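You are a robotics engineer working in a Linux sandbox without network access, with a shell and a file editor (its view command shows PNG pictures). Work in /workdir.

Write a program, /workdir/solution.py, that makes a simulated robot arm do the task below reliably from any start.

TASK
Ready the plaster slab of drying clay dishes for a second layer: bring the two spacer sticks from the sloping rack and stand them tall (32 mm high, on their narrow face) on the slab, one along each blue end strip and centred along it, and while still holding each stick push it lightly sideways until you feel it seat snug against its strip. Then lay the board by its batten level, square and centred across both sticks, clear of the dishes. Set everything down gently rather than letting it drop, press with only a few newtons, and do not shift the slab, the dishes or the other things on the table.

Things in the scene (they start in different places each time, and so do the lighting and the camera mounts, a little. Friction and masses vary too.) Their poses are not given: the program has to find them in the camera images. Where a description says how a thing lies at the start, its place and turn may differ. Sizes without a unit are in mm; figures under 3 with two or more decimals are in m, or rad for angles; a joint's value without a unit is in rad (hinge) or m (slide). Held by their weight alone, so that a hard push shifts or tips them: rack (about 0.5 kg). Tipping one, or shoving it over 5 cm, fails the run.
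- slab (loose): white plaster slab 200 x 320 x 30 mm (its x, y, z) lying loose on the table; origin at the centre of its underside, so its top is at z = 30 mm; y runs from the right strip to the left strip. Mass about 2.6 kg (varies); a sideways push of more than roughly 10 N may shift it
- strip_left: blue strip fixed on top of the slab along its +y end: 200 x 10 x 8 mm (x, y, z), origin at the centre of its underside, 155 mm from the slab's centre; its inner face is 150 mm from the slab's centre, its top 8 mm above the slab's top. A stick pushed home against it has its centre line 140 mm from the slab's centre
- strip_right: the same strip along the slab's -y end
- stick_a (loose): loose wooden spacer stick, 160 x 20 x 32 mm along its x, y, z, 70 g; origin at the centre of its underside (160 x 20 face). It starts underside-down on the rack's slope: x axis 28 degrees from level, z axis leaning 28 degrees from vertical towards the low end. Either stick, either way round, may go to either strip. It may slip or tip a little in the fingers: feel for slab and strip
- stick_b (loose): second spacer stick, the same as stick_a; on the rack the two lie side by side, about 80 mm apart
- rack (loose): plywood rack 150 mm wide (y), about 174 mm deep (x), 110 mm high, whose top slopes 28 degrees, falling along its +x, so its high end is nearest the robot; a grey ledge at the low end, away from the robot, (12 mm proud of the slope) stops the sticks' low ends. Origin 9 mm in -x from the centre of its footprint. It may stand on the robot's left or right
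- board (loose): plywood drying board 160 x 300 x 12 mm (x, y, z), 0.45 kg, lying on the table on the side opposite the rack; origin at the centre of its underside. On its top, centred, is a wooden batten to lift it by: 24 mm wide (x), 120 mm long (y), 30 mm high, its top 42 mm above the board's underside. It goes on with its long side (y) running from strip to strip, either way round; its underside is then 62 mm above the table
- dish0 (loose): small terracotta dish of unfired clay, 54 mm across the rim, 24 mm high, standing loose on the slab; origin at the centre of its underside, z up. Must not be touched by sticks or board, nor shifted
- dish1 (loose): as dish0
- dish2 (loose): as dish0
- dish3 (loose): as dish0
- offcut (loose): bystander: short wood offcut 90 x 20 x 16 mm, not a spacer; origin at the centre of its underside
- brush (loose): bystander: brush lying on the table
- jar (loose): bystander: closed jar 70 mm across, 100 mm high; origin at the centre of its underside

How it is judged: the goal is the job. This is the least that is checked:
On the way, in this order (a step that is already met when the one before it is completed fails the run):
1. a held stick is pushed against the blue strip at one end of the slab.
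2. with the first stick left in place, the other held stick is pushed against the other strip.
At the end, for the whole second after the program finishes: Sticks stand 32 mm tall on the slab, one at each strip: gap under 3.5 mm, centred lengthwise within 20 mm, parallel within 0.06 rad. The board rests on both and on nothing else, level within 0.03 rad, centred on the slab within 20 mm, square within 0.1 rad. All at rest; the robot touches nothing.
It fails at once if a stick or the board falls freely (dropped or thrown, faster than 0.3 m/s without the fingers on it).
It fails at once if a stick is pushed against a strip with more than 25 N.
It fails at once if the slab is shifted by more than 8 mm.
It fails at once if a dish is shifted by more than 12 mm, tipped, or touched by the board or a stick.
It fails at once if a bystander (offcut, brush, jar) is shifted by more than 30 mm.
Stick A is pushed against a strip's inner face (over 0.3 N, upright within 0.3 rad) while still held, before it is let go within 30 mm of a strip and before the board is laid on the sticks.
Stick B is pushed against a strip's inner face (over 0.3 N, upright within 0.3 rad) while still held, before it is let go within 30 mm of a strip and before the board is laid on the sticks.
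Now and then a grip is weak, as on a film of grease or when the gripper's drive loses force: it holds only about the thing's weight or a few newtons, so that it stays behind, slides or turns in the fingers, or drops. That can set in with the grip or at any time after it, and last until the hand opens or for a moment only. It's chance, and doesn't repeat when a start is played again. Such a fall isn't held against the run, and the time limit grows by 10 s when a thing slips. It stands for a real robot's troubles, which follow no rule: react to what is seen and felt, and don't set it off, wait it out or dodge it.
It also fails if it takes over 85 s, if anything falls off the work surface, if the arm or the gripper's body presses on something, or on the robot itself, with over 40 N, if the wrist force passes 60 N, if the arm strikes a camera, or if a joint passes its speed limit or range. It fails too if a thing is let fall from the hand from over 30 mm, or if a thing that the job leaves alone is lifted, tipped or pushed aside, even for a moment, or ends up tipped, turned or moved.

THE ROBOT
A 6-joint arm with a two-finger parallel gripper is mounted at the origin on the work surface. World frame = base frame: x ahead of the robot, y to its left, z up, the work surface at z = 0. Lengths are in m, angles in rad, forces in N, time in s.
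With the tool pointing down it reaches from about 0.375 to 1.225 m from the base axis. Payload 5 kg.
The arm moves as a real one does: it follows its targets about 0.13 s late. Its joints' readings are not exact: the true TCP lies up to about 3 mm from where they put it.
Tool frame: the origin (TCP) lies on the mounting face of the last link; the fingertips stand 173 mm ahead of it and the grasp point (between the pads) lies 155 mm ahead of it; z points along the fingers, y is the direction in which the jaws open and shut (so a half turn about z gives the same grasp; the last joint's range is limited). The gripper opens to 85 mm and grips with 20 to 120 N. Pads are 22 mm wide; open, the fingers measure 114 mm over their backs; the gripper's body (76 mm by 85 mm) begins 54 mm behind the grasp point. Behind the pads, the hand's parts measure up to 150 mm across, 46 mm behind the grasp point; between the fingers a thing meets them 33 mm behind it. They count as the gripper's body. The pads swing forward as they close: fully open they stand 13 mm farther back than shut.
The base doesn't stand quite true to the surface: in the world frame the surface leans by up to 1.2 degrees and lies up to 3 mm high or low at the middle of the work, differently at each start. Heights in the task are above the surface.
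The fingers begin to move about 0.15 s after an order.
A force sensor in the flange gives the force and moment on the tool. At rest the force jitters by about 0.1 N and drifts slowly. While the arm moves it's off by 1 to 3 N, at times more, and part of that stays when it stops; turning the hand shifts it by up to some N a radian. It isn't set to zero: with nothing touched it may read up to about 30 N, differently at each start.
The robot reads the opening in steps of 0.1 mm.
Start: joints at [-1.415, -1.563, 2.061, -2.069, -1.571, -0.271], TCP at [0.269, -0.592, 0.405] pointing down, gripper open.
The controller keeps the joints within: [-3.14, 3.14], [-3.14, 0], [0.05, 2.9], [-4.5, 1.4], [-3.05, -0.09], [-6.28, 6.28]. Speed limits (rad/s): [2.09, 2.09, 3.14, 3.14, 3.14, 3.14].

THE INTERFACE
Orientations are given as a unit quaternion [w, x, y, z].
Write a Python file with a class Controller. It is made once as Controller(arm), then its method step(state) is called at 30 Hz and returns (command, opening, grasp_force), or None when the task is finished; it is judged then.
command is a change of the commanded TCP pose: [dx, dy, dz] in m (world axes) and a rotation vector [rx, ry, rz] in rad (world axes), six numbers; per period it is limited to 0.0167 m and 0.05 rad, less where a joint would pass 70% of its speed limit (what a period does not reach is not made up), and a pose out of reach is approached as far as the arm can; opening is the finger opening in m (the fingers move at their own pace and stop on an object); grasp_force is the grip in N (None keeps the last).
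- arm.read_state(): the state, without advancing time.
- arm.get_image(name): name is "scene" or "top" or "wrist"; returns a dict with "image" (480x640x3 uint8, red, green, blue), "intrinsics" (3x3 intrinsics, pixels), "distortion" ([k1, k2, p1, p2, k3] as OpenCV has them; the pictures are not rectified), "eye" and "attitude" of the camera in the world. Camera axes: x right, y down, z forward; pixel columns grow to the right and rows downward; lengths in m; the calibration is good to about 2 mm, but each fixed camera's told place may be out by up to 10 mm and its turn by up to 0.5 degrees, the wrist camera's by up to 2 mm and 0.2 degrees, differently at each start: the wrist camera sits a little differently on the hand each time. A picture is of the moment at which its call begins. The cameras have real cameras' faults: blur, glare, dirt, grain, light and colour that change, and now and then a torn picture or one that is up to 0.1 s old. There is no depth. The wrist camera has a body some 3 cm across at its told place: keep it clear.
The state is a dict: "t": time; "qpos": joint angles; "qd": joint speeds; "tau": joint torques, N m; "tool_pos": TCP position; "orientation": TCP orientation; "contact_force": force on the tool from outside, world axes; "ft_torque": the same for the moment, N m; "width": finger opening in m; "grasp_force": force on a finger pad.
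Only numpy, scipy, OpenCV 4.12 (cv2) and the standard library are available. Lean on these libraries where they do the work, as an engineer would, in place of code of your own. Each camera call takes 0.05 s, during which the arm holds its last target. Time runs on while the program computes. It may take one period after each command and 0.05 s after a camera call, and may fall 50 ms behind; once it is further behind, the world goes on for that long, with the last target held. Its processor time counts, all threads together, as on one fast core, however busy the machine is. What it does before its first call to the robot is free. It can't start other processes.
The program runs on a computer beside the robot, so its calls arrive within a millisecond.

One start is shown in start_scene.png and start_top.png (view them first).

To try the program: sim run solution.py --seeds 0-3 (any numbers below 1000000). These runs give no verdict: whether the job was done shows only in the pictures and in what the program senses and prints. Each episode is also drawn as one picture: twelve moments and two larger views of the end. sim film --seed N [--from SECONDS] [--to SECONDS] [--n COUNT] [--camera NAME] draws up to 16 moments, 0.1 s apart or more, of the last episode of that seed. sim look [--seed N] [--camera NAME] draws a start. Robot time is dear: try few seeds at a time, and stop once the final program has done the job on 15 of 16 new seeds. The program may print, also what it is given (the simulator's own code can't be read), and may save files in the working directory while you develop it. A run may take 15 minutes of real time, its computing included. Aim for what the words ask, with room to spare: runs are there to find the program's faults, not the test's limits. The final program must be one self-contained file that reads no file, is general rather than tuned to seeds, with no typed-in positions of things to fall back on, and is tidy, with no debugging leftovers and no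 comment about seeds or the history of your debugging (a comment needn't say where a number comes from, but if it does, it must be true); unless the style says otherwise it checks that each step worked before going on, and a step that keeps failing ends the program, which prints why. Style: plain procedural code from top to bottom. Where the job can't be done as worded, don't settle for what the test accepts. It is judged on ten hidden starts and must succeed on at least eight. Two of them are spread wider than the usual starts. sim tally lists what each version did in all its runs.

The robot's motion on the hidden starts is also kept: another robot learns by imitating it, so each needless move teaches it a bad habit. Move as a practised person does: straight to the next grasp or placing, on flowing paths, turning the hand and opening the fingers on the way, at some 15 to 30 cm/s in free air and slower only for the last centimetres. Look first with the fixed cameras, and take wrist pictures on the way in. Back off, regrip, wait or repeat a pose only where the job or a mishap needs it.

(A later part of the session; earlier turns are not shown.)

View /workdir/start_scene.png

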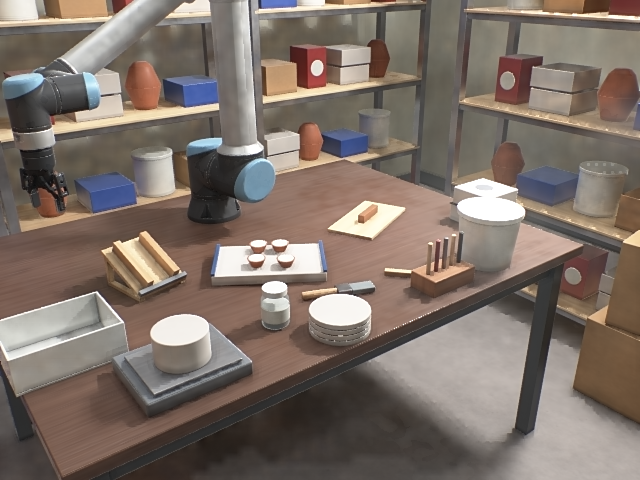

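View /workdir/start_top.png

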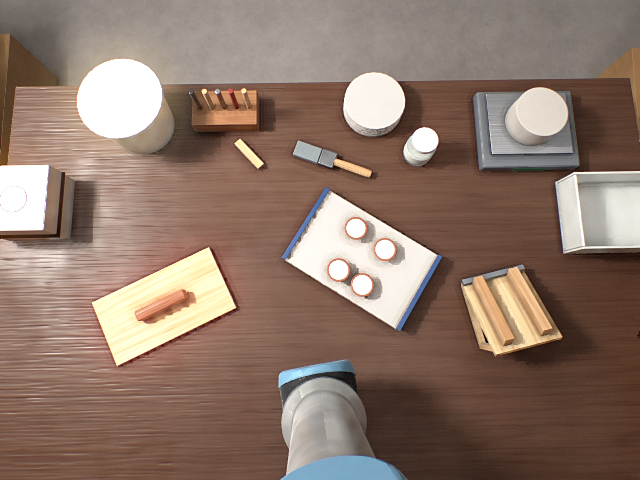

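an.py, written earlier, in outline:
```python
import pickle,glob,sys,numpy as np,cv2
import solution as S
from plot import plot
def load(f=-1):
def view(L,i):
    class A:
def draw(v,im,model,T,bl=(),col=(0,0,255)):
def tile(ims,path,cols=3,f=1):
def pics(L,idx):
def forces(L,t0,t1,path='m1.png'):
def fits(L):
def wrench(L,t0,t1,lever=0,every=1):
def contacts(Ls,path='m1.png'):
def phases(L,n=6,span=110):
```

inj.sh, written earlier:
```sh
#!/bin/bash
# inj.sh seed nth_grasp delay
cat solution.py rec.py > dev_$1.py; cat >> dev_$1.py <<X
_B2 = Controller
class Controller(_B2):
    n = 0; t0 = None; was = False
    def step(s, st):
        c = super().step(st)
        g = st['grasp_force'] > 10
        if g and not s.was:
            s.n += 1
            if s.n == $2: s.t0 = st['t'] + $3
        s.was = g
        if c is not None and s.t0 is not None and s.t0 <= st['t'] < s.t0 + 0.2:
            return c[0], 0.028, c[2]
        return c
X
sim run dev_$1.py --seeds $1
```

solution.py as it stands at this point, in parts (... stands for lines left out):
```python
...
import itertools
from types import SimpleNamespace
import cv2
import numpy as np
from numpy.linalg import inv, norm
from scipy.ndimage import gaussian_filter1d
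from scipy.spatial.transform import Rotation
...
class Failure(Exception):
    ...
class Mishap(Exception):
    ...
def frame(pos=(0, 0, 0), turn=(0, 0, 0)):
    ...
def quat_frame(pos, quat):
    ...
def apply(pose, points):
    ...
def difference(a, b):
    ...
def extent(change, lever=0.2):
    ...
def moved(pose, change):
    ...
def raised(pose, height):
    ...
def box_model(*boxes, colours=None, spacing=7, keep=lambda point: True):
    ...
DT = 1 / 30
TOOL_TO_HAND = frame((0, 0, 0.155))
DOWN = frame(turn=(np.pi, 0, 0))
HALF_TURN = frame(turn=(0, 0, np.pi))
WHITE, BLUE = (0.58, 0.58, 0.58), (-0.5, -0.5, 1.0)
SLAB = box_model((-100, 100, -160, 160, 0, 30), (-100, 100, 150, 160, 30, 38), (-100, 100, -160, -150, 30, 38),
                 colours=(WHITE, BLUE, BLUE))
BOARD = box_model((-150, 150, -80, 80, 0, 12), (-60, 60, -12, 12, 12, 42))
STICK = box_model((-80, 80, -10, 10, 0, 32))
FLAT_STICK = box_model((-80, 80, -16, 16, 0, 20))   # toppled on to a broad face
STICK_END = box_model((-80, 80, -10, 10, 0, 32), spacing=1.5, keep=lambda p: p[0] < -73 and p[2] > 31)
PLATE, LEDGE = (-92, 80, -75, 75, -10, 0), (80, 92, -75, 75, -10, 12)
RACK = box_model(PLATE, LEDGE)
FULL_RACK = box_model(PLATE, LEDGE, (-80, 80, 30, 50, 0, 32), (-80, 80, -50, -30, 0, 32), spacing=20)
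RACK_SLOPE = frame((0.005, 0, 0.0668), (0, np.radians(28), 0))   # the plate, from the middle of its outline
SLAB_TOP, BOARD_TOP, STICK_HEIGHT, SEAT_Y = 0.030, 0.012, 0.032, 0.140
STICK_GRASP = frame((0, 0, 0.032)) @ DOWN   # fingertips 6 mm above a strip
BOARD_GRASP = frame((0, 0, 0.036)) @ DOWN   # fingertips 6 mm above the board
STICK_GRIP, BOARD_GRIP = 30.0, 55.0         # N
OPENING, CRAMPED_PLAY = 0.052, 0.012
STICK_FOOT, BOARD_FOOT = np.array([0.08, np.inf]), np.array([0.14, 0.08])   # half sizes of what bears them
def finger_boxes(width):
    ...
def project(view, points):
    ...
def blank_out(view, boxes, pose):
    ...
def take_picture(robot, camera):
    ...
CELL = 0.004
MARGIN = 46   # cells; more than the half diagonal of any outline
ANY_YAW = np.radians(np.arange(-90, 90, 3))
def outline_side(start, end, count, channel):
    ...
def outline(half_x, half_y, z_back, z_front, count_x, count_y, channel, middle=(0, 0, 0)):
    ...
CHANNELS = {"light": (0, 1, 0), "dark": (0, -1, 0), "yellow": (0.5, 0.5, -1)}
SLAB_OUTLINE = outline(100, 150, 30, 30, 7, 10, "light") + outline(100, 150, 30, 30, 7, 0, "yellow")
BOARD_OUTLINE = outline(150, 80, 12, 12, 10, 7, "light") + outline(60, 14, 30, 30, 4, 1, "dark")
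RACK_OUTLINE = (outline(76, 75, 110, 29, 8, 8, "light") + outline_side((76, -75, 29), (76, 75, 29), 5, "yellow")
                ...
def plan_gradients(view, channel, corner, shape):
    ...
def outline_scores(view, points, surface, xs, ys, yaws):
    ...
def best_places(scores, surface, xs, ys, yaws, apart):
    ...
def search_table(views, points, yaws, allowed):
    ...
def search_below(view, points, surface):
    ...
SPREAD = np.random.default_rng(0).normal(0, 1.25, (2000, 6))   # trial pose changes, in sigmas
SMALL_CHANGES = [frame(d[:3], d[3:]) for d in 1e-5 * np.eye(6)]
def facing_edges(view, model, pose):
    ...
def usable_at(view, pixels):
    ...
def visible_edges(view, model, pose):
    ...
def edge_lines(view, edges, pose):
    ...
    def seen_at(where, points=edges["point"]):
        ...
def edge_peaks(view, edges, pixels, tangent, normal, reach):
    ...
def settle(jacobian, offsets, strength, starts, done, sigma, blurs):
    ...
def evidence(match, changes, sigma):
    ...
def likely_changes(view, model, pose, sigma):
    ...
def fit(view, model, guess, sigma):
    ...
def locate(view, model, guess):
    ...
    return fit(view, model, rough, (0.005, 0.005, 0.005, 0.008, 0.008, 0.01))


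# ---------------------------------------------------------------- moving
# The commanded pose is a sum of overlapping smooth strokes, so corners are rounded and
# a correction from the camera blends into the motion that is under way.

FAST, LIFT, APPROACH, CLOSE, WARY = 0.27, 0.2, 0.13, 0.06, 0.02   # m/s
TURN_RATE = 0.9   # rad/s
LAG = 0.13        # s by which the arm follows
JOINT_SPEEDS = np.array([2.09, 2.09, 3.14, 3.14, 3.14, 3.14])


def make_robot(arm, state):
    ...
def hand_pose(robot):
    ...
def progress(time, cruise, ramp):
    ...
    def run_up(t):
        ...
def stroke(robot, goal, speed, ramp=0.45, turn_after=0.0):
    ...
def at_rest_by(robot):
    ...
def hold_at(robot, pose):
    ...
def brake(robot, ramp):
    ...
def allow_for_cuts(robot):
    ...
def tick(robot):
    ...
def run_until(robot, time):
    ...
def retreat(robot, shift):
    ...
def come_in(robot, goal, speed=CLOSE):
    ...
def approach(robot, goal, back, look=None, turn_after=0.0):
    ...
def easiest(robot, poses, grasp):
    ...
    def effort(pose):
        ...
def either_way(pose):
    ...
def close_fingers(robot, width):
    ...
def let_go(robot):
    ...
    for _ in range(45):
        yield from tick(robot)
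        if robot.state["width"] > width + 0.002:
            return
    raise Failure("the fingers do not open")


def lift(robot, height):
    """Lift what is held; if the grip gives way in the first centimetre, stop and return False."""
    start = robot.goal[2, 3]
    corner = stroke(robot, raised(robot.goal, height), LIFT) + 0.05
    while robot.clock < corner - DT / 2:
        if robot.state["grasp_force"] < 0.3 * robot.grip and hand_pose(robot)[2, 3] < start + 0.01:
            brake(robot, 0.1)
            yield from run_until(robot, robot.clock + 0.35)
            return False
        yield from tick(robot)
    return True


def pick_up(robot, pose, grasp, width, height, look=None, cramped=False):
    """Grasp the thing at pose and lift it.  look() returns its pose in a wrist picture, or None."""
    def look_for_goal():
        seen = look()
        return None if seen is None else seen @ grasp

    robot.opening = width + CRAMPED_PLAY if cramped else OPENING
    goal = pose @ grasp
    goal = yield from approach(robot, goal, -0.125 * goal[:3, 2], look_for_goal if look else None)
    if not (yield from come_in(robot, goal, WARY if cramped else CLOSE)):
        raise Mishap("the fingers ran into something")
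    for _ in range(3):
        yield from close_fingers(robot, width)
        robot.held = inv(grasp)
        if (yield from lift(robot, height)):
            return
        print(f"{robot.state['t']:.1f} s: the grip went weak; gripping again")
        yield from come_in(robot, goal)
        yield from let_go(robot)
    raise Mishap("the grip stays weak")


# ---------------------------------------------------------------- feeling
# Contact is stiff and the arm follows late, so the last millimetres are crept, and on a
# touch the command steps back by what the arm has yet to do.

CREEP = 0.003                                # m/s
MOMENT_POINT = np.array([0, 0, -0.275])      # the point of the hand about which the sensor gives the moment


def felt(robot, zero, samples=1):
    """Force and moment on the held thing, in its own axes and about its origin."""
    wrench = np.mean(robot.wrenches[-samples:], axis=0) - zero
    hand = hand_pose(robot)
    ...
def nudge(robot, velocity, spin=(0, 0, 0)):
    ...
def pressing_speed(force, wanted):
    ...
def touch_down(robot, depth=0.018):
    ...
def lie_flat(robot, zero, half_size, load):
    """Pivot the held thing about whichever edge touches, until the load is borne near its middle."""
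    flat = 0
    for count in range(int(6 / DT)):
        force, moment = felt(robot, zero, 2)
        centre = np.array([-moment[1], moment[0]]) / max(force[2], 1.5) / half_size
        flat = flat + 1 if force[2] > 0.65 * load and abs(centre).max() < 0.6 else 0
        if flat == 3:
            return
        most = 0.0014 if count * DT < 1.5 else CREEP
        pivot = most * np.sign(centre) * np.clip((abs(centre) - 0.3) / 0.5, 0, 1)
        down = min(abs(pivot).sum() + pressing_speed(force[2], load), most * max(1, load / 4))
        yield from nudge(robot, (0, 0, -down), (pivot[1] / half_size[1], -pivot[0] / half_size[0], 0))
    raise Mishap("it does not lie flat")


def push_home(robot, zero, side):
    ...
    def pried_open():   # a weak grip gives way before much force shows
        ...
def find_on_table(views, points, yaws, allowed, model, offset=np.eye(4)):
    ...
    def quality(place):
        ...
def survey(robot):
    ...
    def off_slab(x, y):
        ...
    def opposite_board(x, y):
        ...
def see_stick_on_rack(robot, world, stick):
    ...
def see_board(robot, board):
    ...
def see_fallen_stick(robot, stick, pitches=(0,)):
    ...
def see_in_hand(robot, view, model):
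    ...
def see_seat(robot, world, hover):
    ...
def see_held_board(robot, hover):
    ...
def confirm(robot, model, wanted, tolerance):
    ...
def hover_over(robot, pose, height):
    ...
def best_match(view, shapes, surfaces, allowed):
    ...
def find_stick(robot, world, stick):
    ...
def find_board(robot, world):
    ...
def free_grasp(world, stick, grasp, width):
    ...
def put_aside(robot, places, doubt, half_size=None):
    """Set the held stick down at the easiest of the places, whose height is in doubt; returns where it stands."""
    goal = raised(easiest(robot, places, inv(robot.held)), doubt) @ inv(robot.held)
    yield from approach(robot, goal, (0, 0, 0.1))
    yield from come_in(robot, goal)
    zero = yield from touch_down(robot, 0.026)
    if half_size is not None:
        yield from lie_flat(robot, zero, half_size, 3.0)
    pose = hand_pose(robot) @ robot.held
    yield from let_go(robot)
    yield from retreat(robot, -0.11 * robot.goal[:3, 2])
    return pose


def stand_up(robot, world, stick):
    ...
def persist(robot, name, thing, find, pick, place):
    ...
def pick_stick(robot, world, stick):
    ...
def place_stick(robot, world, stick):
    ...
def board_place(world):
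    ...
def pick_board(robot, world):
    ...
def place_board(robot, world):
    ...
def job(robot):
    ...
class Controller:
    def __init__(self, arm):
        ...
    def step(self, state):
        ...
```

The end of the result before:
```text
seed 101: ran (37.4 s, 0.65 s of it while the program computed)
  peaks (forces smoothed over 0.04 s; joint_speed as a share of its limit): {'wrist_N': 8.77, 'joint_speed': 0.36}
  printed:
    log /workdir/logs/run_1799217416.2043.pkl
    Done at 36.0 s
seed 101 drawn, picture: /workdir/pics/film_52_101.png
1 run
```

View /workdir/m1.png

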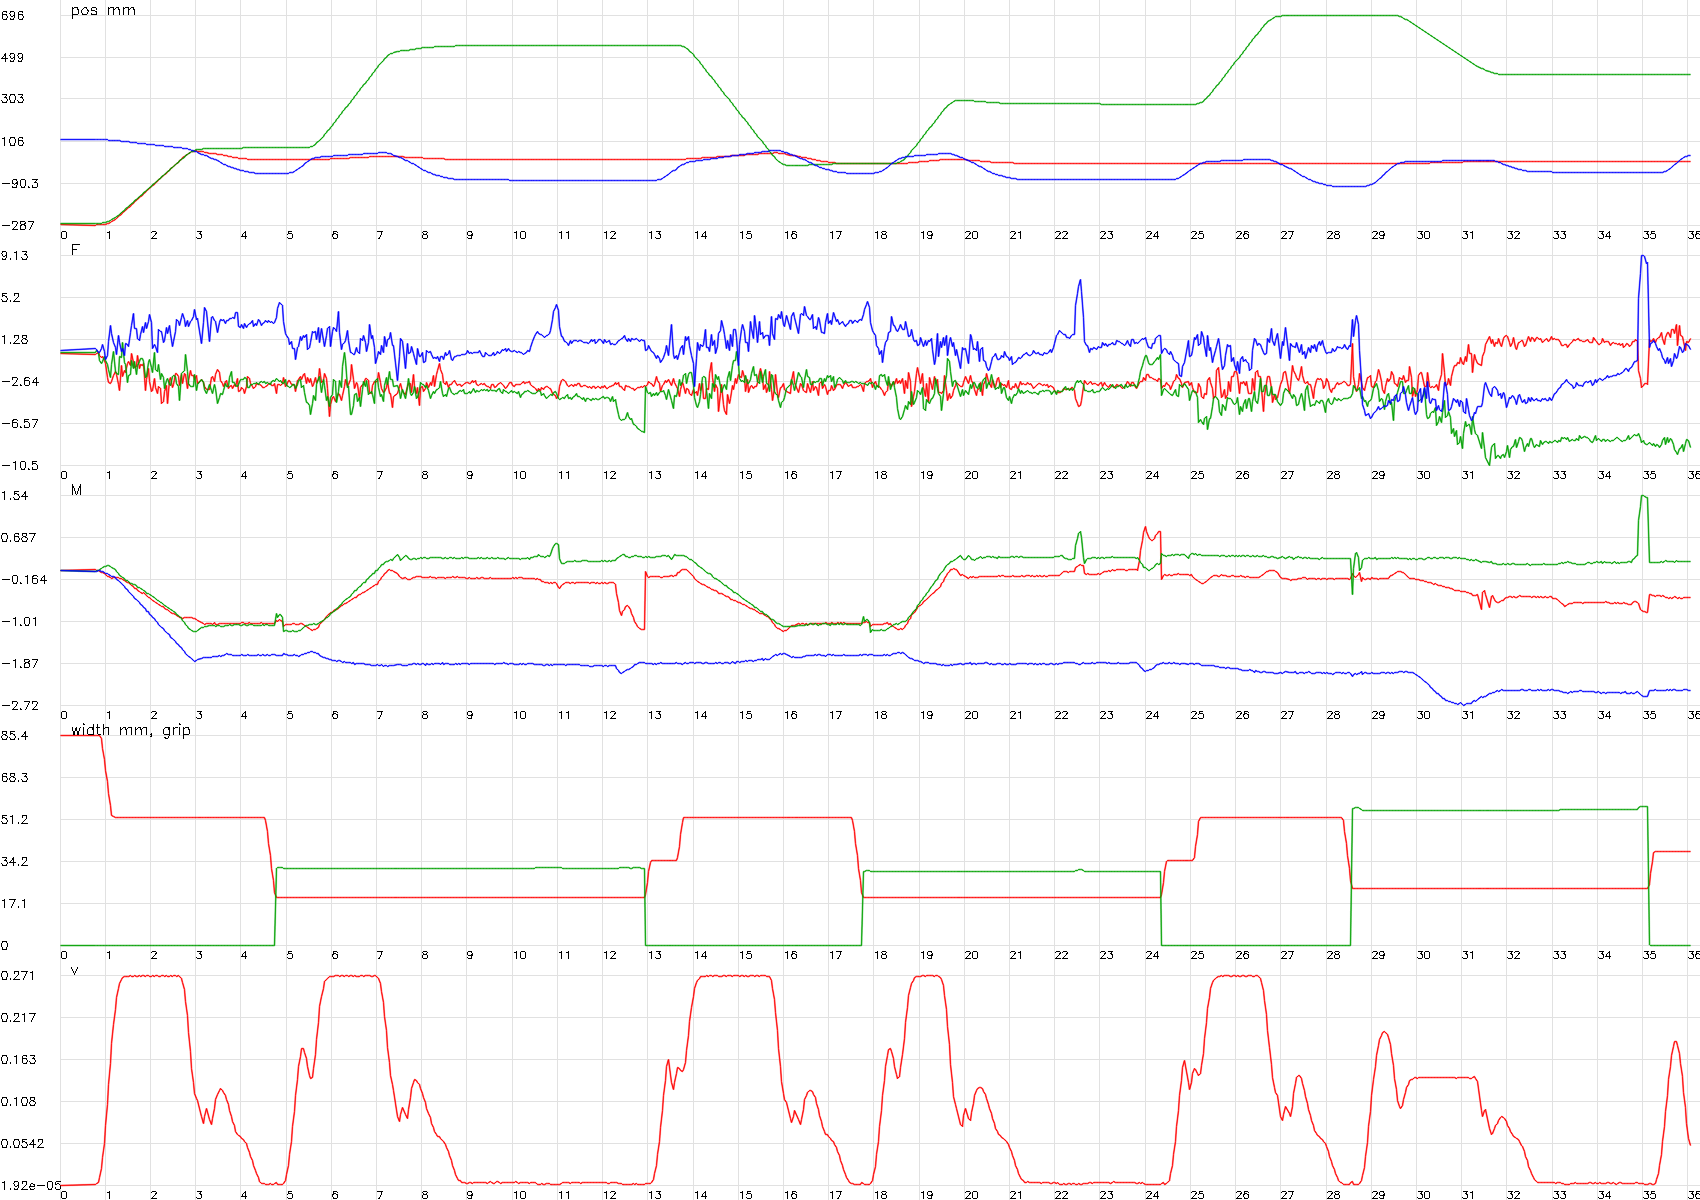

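```bash
cd /workdir && python3 - <<'E'
s=open('solution.py').read()
def rep(a,b):
    global s
    assert s.count(a)==1,a
    s=s.replace(a,b)
rep('''def pick_up(''','''def set_back(robot, goal):
    """Lower a weakly held thing again and reopen round it.  If it has slid, it touches before the goal."""
    hanging = np.median(robot.wrenches[-4:], axis=0)[2]
    while robot.goal[2, 3] > goal[2, 3] and robot.wrenches[-1][2] < hanging + 2.5:
        hold_at(robot, raised(robot.goal, -CREEP * DT))
        yield from tick(robot)
    yield from let_go(robot)
    yield from come_in(robot, goal)


def pick_up(''')
rep('''        yield from come_in(robot, goal)
        yield from let_go(robot)
    raise Mishap("the grip stays weak")''','''        yield from set_back(robot, goal)
    raise Mishap("the grip stays weak")''')
rep('''FAST, LIFT, APPROACH, CLOSE, WARY = 0.27, 0.2, 0.13, 0.06, 0.02   # m/s''','''FAST, LIFT, APPROACH, CLOSE, WARY, CREEP = 0.27, 0.2, 0.13, 0.06, 0.02, 0.003   # m/s''')
rep('''CREEP = 0.003                                # m/s
MOMENT_POINT = np.array([0, 0, -0.275])      #''','''MOMENT_POINT = np.array([0, 0, -0.275])   #''')
rep("for count in range(int(6 / DT)):","for count in range(int(7 / DT)):")
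rep("most = 0.0014 if count * DT < 1.5 else CREEP","most = 0.0014 if count * DT < 2.5 else CREEP   # faster only if it is far from flat")
open('solution.py','w').write(s)
E
./inj.sh 14 3 0.17 && python3 - <<'E'
from an import *
L=load(-1); st=[s for s,c in L['step']]
g=np.array([s['grasp_force'] for s in st]); i=[i for i in range(1,len(st)) if g[i]>10>=g[i-1]][2]
forces(L,st[i]['t']-.5,st[i]['t']+3.2); wrench(L,st[i]['t']-.1,st[i]['t']+3.2,every=2)
E
```

```text
seed 14: ran (42.28 s, 0.72 s of it while the program computed)
  peaks (forces smoothed over 0.04 s; joint_speed as a share of its limit): {'wrist_N': 11.75, 'joint_speed': 0.27}
  printed:
    log /workdir/logs/run_1799217502.9563.pkl
    20.0 s: second stick: it slipped out of the fingers
    Done at 40.9 s
seed 14 drawn, picture: /workdir/pics/film_53_14.png
1 run
19.24 [ 0.  0.  0. -0. -0. -0.] [ 0.3  0.1 -0.2] [ 0.   -0.03  0.01] 0.0 31.2
19.31 [ 0.03  0.02  0.03 -0.1  -0.11  0.07] [ 0.3  0.1 -0.5] [ 0.01 -0.05  0.  ] 0.0 21.2
19.38 [ 0.03  0.05  0.12 -0.02 -0.21  0.01] [-0.1 -0.   1.3] [-0.01  0.02 -0.  ] 29.8 19.3
19.44 [ 0.06  0.    0.18 -0.04 -0.33  0.02] [-0.1 -0.   1.4] [-0.02  0.05  0.  ] 29.7 19.3
19.51 [ 0.04 -0.03  0.19 -0.06 -0.31 -0.05] [0.9 0.  0.1] [-0.   -0.22  0.  ] 29.6 19.3
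19.57 [-0.29 -0.01  0.36 -0.04  0.26 -0.07] [ 0.7  0.1 -1.6] [ 0.02 -0.17 -0.01] 29.5 19.3
19.64 [-1.15  0.    1.81 -0.02  0.4   0.04] [ 0.2  0.  -1.8] [ 0.01 -0.19  0.01] 29.5 19.3
19.71 [-3.02 -0.05  5.05 -0.09  0.78 -0.01] [ 1.5 -0.3 -2.1] [-0.   -0.09  0.01] 0.0 20.7
19.77 [-5.89 -0.1  10.64 -0.05  0.69  0.01] [ 0.4  0.4 -1.1] [-0.   -0.06 -0.01] 0.0 27.8
19.84 [-8.81 -0.17 16.76 -0.04 -0.1  -0.03] [-0.3  0.5 -0. ] [-0.01  0.02 -0.  ] 0.0 28.0
19.91 [-10.43  -0.19  20.23  -0.05  -0.73  -0.02] [ 0.4 -0.   1. ] [-0.01 -0.01  0.01] 0.0 26.6
19.98 [-11.12  -0.18  21.39  -0.05  -0.64   0.05] [ 0.1 -0.1 -0.5] [-0.01 -0.03  0.01] 0.0 17.2
20.04 [-11.43  -0.21  21.74   0.01  -0.39  -0.06] [ 0.5  0.2 -0.9] [-0.01 -0.04 -0.  ] 0.0 7.2
20.11 [-11.53  -0.22  21.82   0.04  -0.13  -0.  ] [ 0.   0.4 -0.8] [-0.01 -0.05 -0.  ] 0.0 0.3
20.18 [-11.53  -0.17  22.39  -0.03   0.11   0.  ] [ 0.7  0.1 -1.5] [-0.   -0.04 -0.  ] 0.0 1.4
20.24 [-11.32  -0.19  24.66  -0.06   0.42   0.  ] [ 0.3 -1.  -1.6] [-0.01 -0.03  0.  ] 0.0 10.9
20.31 [-10.82  -0.15  29.69  -0.05   0.76   0.06] [ 1.   0.3 -2.5] [-0.   -0.04 -0.01] 0.0 20.9
20.38 [-9.82 -0.1  38.23 -0.08  0.93  0.06] [ 0.2  0.4 -2.1] [ 0.   -0.03  0.  ] 0.0 30.8
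20.44 [-8.42 -0.13 50.34 -0.01  0.98  0.  ] [ 0.8  0.1 -2.3] [-0.02 -0.03  0.  ] 0.0 40.7
20.51 [-6.62 -0.1  65.3  -0.04  0.68  0.  ] [ 1.1  0.1 -1.1] [-0.01 -0.03  0.  ] 0.0 50.6
20.57 [-4.66 -0.11 81.06  0.01  0.08 -0.04] [ 1.4 -0.2  0.3] [-0.   -0.05 -0.01] 0.0 52.0
20.64 [-2.99 -0.08 94.87 -0.04 -0.74 -0.01] [ 1.1 -0.9  1.8] [-0.01 -0.06  0.  ] 0.0 52.0
20.71 [ -1.63  -0.03 104.38  -0.01  -1.22   0.03] [ 0.6 -1.   1.4] [-0.01 -0.06 -0.  ] 0.0 52.0
20.77 [ -0.69  -0.06 108.77  -0.03  -1.59  -0.07] [-0.2  0.2  0.5] [-0.   -0.06  0.  ] 0.0 52.0
20.84 [ -0.16  -0.05 107.85  -0.01  -1.5   -0.03] [0.6 0.1 0.9] [-0.   -0.05  0.  ] 0.0 52.0
20.96 [-0.03 -0.03 99.83  0.01 -0.16 -0.04] [ 1.2 -0.  -0.2] [ 0.01 -0.04 -0.01] 0.0 52.0
21.02 [ 0.11 -0.12 94.23 -0.01 -0.46 -0.13] [ 0.3  0.1 -0. ] [ 0.01 -0.04  0.  ] 0.0 52.0
21.14 [-0.02 -0.21 82.99 -0.09  0.3  -0.19] [-0.2  0.7 -0.3] [ 0.02 -0.04  0.01] 0.0 52.0
21.21 [ 0.15 -0.39 77.11 -0.09 -0.48 -0.39] [ 0.4  1.2 -0.1] [ 0.01 -0.05  0.  ] 0.0 52.0
21.27 [ 0.23 -0.74 69.39 -0.06 -0.38 -0.72] [-0.1  0.2 -0.9] [ 0.02 -0.04  0.  ] 0.0 52.0
21.34 [ 0.18 -1.04 60.98 -0.09  0.15 -0.8 ] [-0.1 -0.1 -0.7] [ 0.01 -0.05 -0.01] 0.0 52.0
21.41 [ 0.24 -1.38 52.66  0.03  0.5  -1.08] [ 1.  -0.2 -1. ] [ 0.   -0.05 -0.  ] 0.0 52.0
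21.48 [ 0.24 -1.53 44.59  0.13  1.13 -1.15] [-0.4  0.2 -0.6] [ 0.02 -0.06  0.  ] 0.0 52.0
21.54 [ 0.2  -1.56 37.37  0.14  1.47 -1.  ] [ 0.3 -0.  -1.3] [ 0.   -0.04 -0.  ] 0.0 52.0
21.61 [ 0.17 -1.58 31.03  0.17  1.61 -0.95] [ 1.5  0.9 -0.6] [ 0.   -0.05  0.  ] 0.0 52.0
21.68 [ 0.15 -1.6  25.55  0.23  1.81 -0.99] [ 0.4 -0.2 -0. ] [ 0.01 -0.05  0.  ] 0.0 52.0
21.74 [ 0.2  -1.6  20.96  0.21  1.6  -0.97] [ 1.2  0.3 -0.1] [ 0.01 -0.04  0.  ] 0.0 52.0
21.81 [ 0.15 -1.58 16.66  0.14  1.67 -0.92] [1.7 0.5 0.4] [ 0.   -0.05  0.  ] 0.0 52.0
21.88 [ 0.17 -1.63 12.66  0.3   1.54 -1.02] [ 0.7 -0.2 -0.6] [ 0.01 -0.04 -0.  ] 0.0 52.0
21.94 [ 0.14 -1.59  8.87  0.27  1.63 -1.04] [ 0.9  0.  -0.6] [ 0.01 -0.03 -0.01] 0.0 52.0
22.01 [ 0.1  -1.63  5.61  0.2   1.85 -0.98] [ 0.7  0.  -0.5] [ 0.01 -0.05 -0.01] 0.0 52.0
22.07 [ 0.1  -1.66  3.16  0.27  1.8  -1.08] [ 0.5 -0.  -0.7] [ 0.   -0.05  0.01] 0.0 52.0
22.14 [ 0.08 -1.61  1.48  0.28  1.8  -1.03] [ 0.4 -0.1 -0.9] [ 0.02 -0.04  0.01] 0.0 52.0
22.21 [ 0.08 -1.61  0.57  0.25  1.72 -1.  ] [ 0.1  0.5 -0.5] [ 0.01 -0.04  0.  ] 0.0 52.0
22.27 [ 0.13 -1.62  0.18  0.18  1.68 -0.96] [ 0.4  0.1 -0.3] [ 0.01 -0.04 -0.  ] 0.0 52.0
22.34 [ 0.13 -1.63  0.02  0.19  1.66 -1.01] [ 0.1 -0.3 -0.1] [ 0.   -0.05 -0.  ] 0.0 50.6
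22.41 [ 0.14 -1.6   0.03  0.19  1.53 -0.99] [ 0.2  0.1 -0. ] [ 0.01 -0.04 -0.  ] 0.0 41.2
22.48 [ 0.14 -1.6  -0.    0.19  1.56 -1.  ] [ 0.2  0.2 -0.3] [ 0.01 -0.05  0.  ] 0.0 31.2
22.54 [ 0.15 -1.63  0.06  0.19  1.43 -0.97] [ 0.4  0.1 -0.3] [ 0.   -0.05 -0.  ] 0.0 21.2
```

```bash
cd /workdir && python3 - <<'E'
from an import *
L=load(-1); st=[s for s,c in L['step']]
g=np.array([s['grasp_force'] for s in st])
print([(round(st[i]['t'],2),round(g[i],1)) for i in range(1,len(st)) if (g[i]>10)!=(g[i-1]>10)])
forces(L,0,45)
E
```

View /workdir/m1.png

```text
[(6.59, np.float64(29.5)), (12.22, np.float64(6.7)), (12.72, np.float64(31.7)), (14.72, np.float64(0.0)), (19.34, np.float64(29.5)), (19.71, np.float64(0.0)), (22.57, np.float64(29.8)), (29.31, np.float64(0.0)), (34.02, np.float64(55.0)), (40.02, np.float64(0.3))]
```

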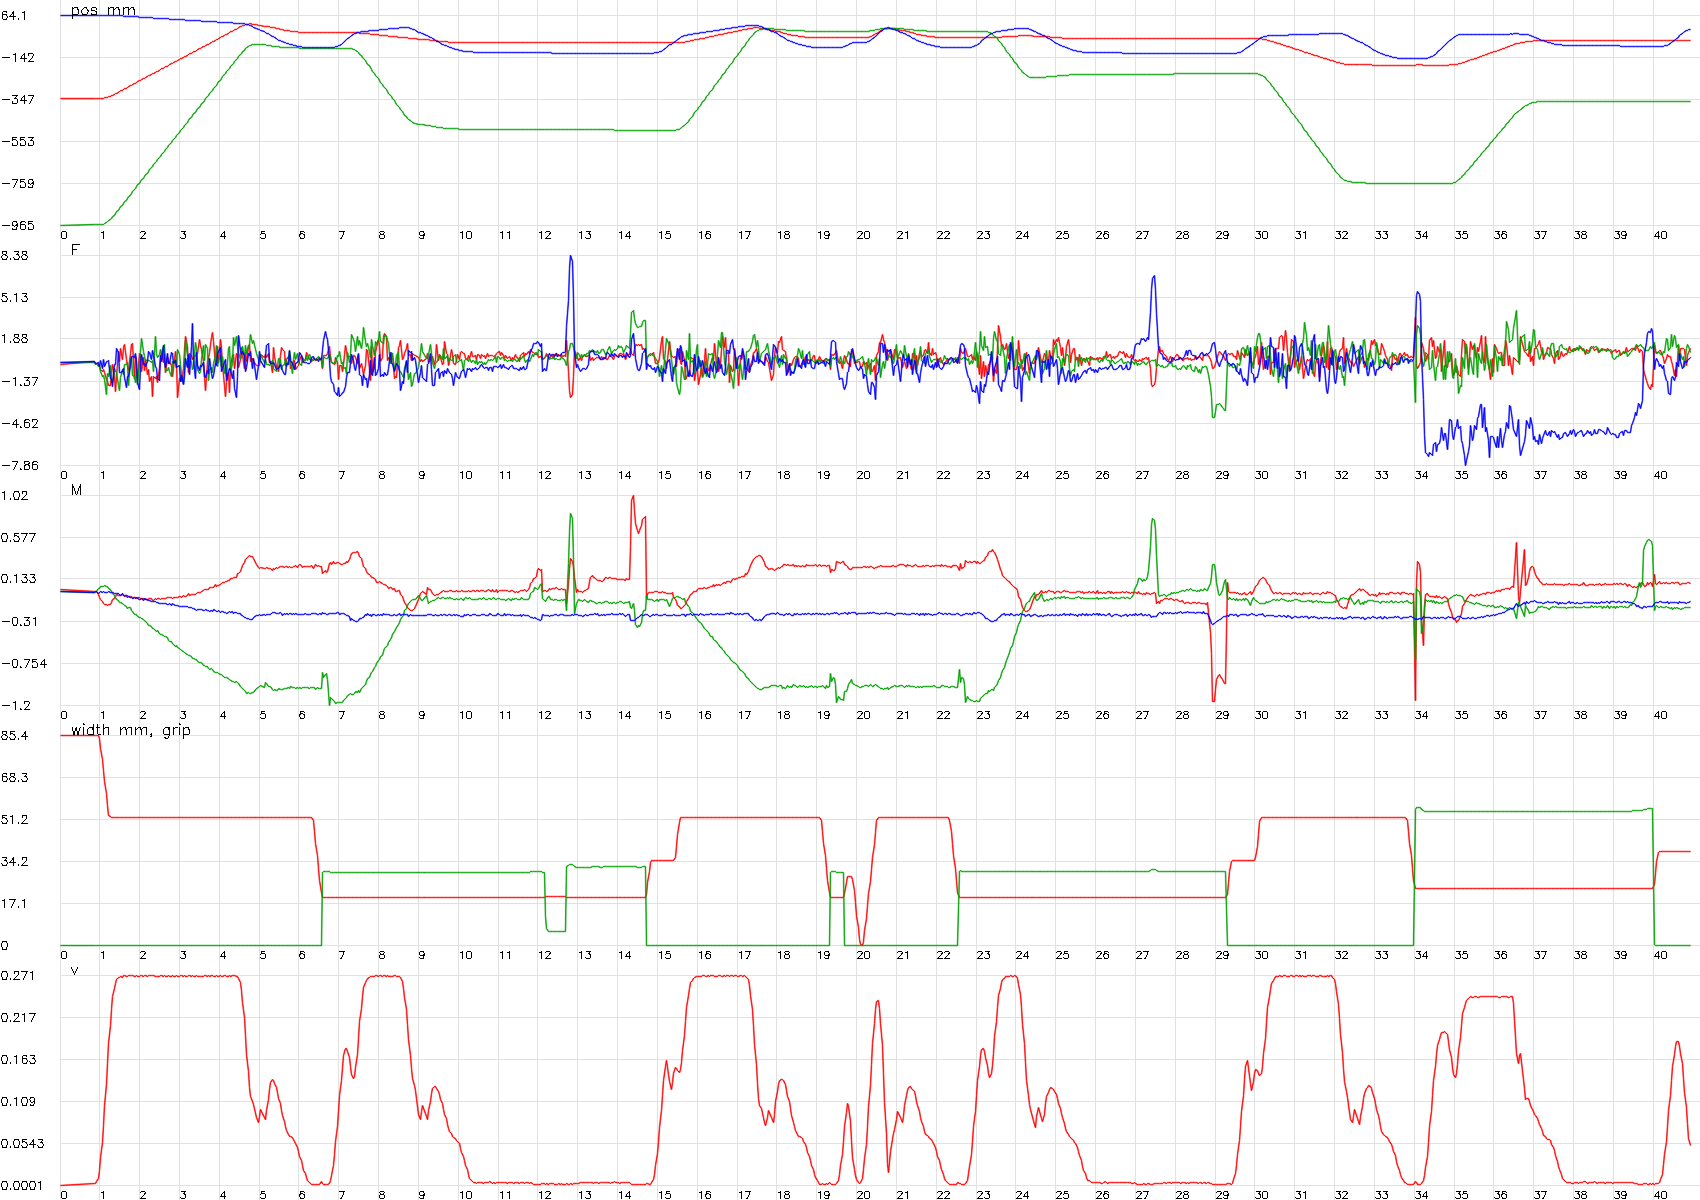

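```bash
cd /workdir && python3 - <<'E'
s=open('solution.py').read()
def rep(a,b):
    global s
    assert s.count(a)==1,a
    s=s.replace(a,b)
rep('''def lift(robot''','''def grip_is_weak(robot):
    return robot.state["grasp_force"] < 0.3 * robot.grip


def lift(robot''')
rep('''if robot.state["grasp_force"] < 0.3 * robot.grip and hand''','''if grip_is_weak(robot) and hand''')
rep("        hold_at(robot, raised(robot.goal, -CREEP * DT))\n","        speed = 3 * CREEP if grip_is_weak(robot) else CREEP\n        hold_at(robot, raised(robot.goal, -speed * DT))\n")
open('solution.py','w').write(s)
E
./inj.sh 15 3 0.06 && python3 - <<'E'
from an import *
L=load(-1); st=[s for s,c in L['step']]
g=np.array([s['grasp_force'] for s in st]); i=[i for i in range(1,len(st)) if g[i]>10>=g[i-1]][2]
wrench(L,st[i]['t']-.1,st[i]['t']+2.8,every=2)
E
```

```text
seed 15: ran (52.57 s, 0.63 s of it while the program computed)
  peaks (forces smoothed over 0.04 s; joint_speed as a share of its limit): {'wrist_N': 16.59, 'joint_speed': 0.41}
  printed:
    log /workdir/logs/run_1799217572.4463.pkl
    20.2 s: first stick: it does not lie flat
    21.2 s: it has moved in the fingers
    33.2 s: the grip went weak; gripping again
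    Done at 51.2 s
seed 15 drawn, picture: /workdir/pics/film_54_15.png
1 run
32.55 [ 0.  0. -0. -0.  0. -0.] [ 0.1  0.2 -0.4] [ 0.03 -0.07  0.  ] 0.0 31.2
32.62 [ 0.03 -0.01  0.09  0.05 -0.07  0.04] [ 0.5 -0.6 -0.2] [-0.1  -0.08  0.01] 0.0 21.2
32.68 [ 0.01  0.03  0.18  0.12 -0.19  0.08] [-0.3  0.1  0.8] [ 0.08  0.06 -0.  ] 29.9 19.2
32.75 [ 0.02  0.02  0.13  0.08 -0.15  0.05] [-0.2  0.1  1.3] [ 0.03  0.08 -0.01] 29.9 19.2
32.82 [ 0.01  0.    0.18  0.13 -0.19  0.04] [ 0.8  0.4 -0.2] [ 0.1  -0.19  0.  ] 29.8 19.2
32.88 [-0.27 -0.07  0.49 -0.06  0.11 -0.01] [ 0.3  0.7 -0.8] [ 0.03 -0.08 -0.  ] 0.0 20.6
32.95 [-1.09 -0.02  1.86 -0.05  0.2   0.  ] [ 0.6  0.1 -0.7] [ 0.02 -0.09 -0.  ] 0.0 27.8
33.02 [-2.05  0.02  3.84  0.04  0.02  0.07] [0.7 0.8 0.4] [ 0.03 -0.02  0.01] 0.0 28.0
33.08 [-2.63  0.09  5.05  0.11 -0.24  0.07] [-0.   0.3 -0.6] [ 0.02 -0.04  0.01] 0.0 26.6
33.15 [-2.82  0.11  5.54  0.17 -0.37  0.08] [0.4 1.  0.7] [ 0.07 -0.14  0.  ] 31.3 19.1
33.22 [-2.91  0.03  5.58  0.13 -0.18 -0.02] [ 0.6  0.6 -1.3] [ 0.03 -0.16  0.  ] 31.3 19.1
33.28 [-2.99  0.06  5.59  0.08 -0.07  0.06] [ 0.6  0.4 -0.5] [ 0.03 -0.15  0.01] 31.3 19.1
33.35 [-2.94  0.03  5.53  0.07 -0.07  0.  ] [ 0.1 -0.1  0.6] [-0.02  0.03  0.01] 31.5 19.1
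33.42 [-2.85  0.08  5.49  0.18 -0.2   0.07] [-0.7  0.4  2.5] [-0.05  0.18  0.02] 31.7 19.1
33.48 [-2.73  0.13  5.47  0.21 -0.34  0.09] [-1.7 -0.2  3.7] [-0.16  0.5   0.01] 31.8 19.1
33.55 [-2.77  0.12  5.44  0.2  -0.34  0.11] [-0.1  0.6 -0.3] [ 0.04 -0.06  0.01] 0.0 20.5
33.62 [-2.77  0.05  5.23  0.07 -0.08  0.01] [-0.2  0.1 -0.3] [ 0.02 -0.06 -0.  ] 0.0 29.8
33.68 [-2.75  0.02  5.13 -0.01  0.03 -0.  ] [-0.   0.1 -0.3] [ 0.03 -0.07  0.  ] 0.0 34.0
33.75 [-2.7   0.06  5.06  0.09 -0.03 -0.  ] [-0.   0.1 -0.5] [ 0.02 -0.06 -0.  ] 0.0 34.0
33.82 [-2.49  0.05  4.6   0.02 -0.04  0.04] [ 0.2  0.4 -0.4] [ 0.02 -0.05 -0.  ] 0.0 34.0
33.88 [-2.08  0.04  3.89  0.06 -0.08  0.09] [ 0.4 -0.  -0.1] [ 0.03 -0.06 -0.  ] 0.0 34.0
33.95 [-1.58  0.05  2.97  0.03 -0.11  0.06] [ 0.3  0.1 -0.6] [ 0.04 -0.07 -0.  ] 0.0 34.0
34.02 [-1.03 -0.    1.95  0.   -0.01  0.03] [-0.1  0.1 -0.8] [ 0.03 -0.07  0.  ] 0.0 34.0
34.08 [-0.56 -0.    1.06  0.01 -0.03 -0.01] [-0.  -0.3 -0.8] [ 0.04 -0.08  0.  ] 0.0 34.0
34.15 [-0.25 -0.    0.47 -0.03  0.01  0.08] [-0.1 -0.2 -0.4] [ 0.03 -0.08 -0.  ] 0.0 34.0
34.22 [-0.11  0.    0.14 -0.03  0.08  0.08] [-0.2 -0.1 -0.4] [ 0.04 -0.09  0.01] 0.0 34.0
34.28 [-0.04 -0.02  0.06 -0.04  0.02  0.01] [-0.3 -0.2  0. ] [ 0.04 -0.1   0.  ] 0.0 34.0
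34.35 [-0.02 -0.    0.03  0.01  0.01 -0.02] [-0.1  0.2  0.1] [ 0.04 -0.09  0.01] 0.0 28.2
34.42 [-0.02  0.03  0.05  0.08 -0.05  0.04] [-3.4 -1.1  3.1] [-0.23  0.81 -0.04] 30.8 19.2
34.48 [ 0.04  0.05  0.22  0.18 -0.23  0.08] [-0.8 -0.2  1.5] [ 0.04  0.05 -0.01] 30.6 19.2
34.55 [ 0.05  0.01  0.16  0.13 -0.18  0.  ] [-0.5  0.2  1.2] [ 0.06 -0.   -0.01] 30.6 19.2
34.62 [-0.08  0.01  0.25  0.01 -0.06  0.06] [ 0.1 -0.  -1.1] [ 0.04 -0.2   0.  ] 30.3 19.2
34.68 [-0.59 -0.06  0.94 -0.12  0.24  0.  ] [ 0.3 -0.2 -1.8] [ 0.02 -0.21 -0.  ] 30.3 19.2
34.75 [-1.93 -0.05  3.22 -0.22  0.51 -0.12] [ 1.  -0.8 -2.6] [ 0.03 -0.2   0.  ] 30.3 19.2
34.82 [-4.35 -0.09  7.62 -0.31  0.69 -0.19] [ 1.1  0.1 -1.8] [ 0.03 -0.2  -0.02] 30.3 19.2
34.88 [-8.01 -0.01 14.47 -0.29  0.66 -0.19] [ 1.3  1.2 -2. ] [ 0.02 -0.21  0.  ] 30.3 19.2
34.95 [-12.83   0.12  23.43  -0.22   0.66  -0.11] [ 1.1  1.3 -1. ] [ 0.02 -0.21  0.01] 30.3 19.2
35.02 [-18.25   0.2   33.68  -0.28   0.31   0.15] [ 1.1  0.6 -2.1] [ 0.05 -0.15  0.01] 30.3 19.2
35.08 [-23.57  -0.29  43.84  -0.31  -0.73   1.23] [ 0.9  0.3 -1.4] [ 0.12 -0.12  0.  ] 30.3 19.2
35.15 [-28.18  -2.49  52.54  -1.16  -3.19   5.2 ] [-0.2  1.3 -0.9] [ 0.17 -0.1   0.01] 30.3 19.2
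35.22 [-31.68  -7.6   59.18  -3.31  -8.14  13.82] [ 0.   1.5 -2.4] [ 0.19 -0.09  0.03] 30.3 19.2
35.28 [-33.98 -16.27  63.49  -6.93 -15.94  27.65] [-0.2  0.9 -1.6] [ 0.22 -0.12  0.03] 30.3 19.2
35.35 [-35.3  -28.46  66.   -12.1  -26.73  47.24] [-0.6  0.8 -0.9] [ 0.2  -0.12  0.05] 30.3 19.2
35.42 [-36.04 -43.62  67.3  -18.54 -39.92  71.27] [ 0.9  1.8 -1.5] [ 0.16 -0.09  0.05] 30.3 19.2
```

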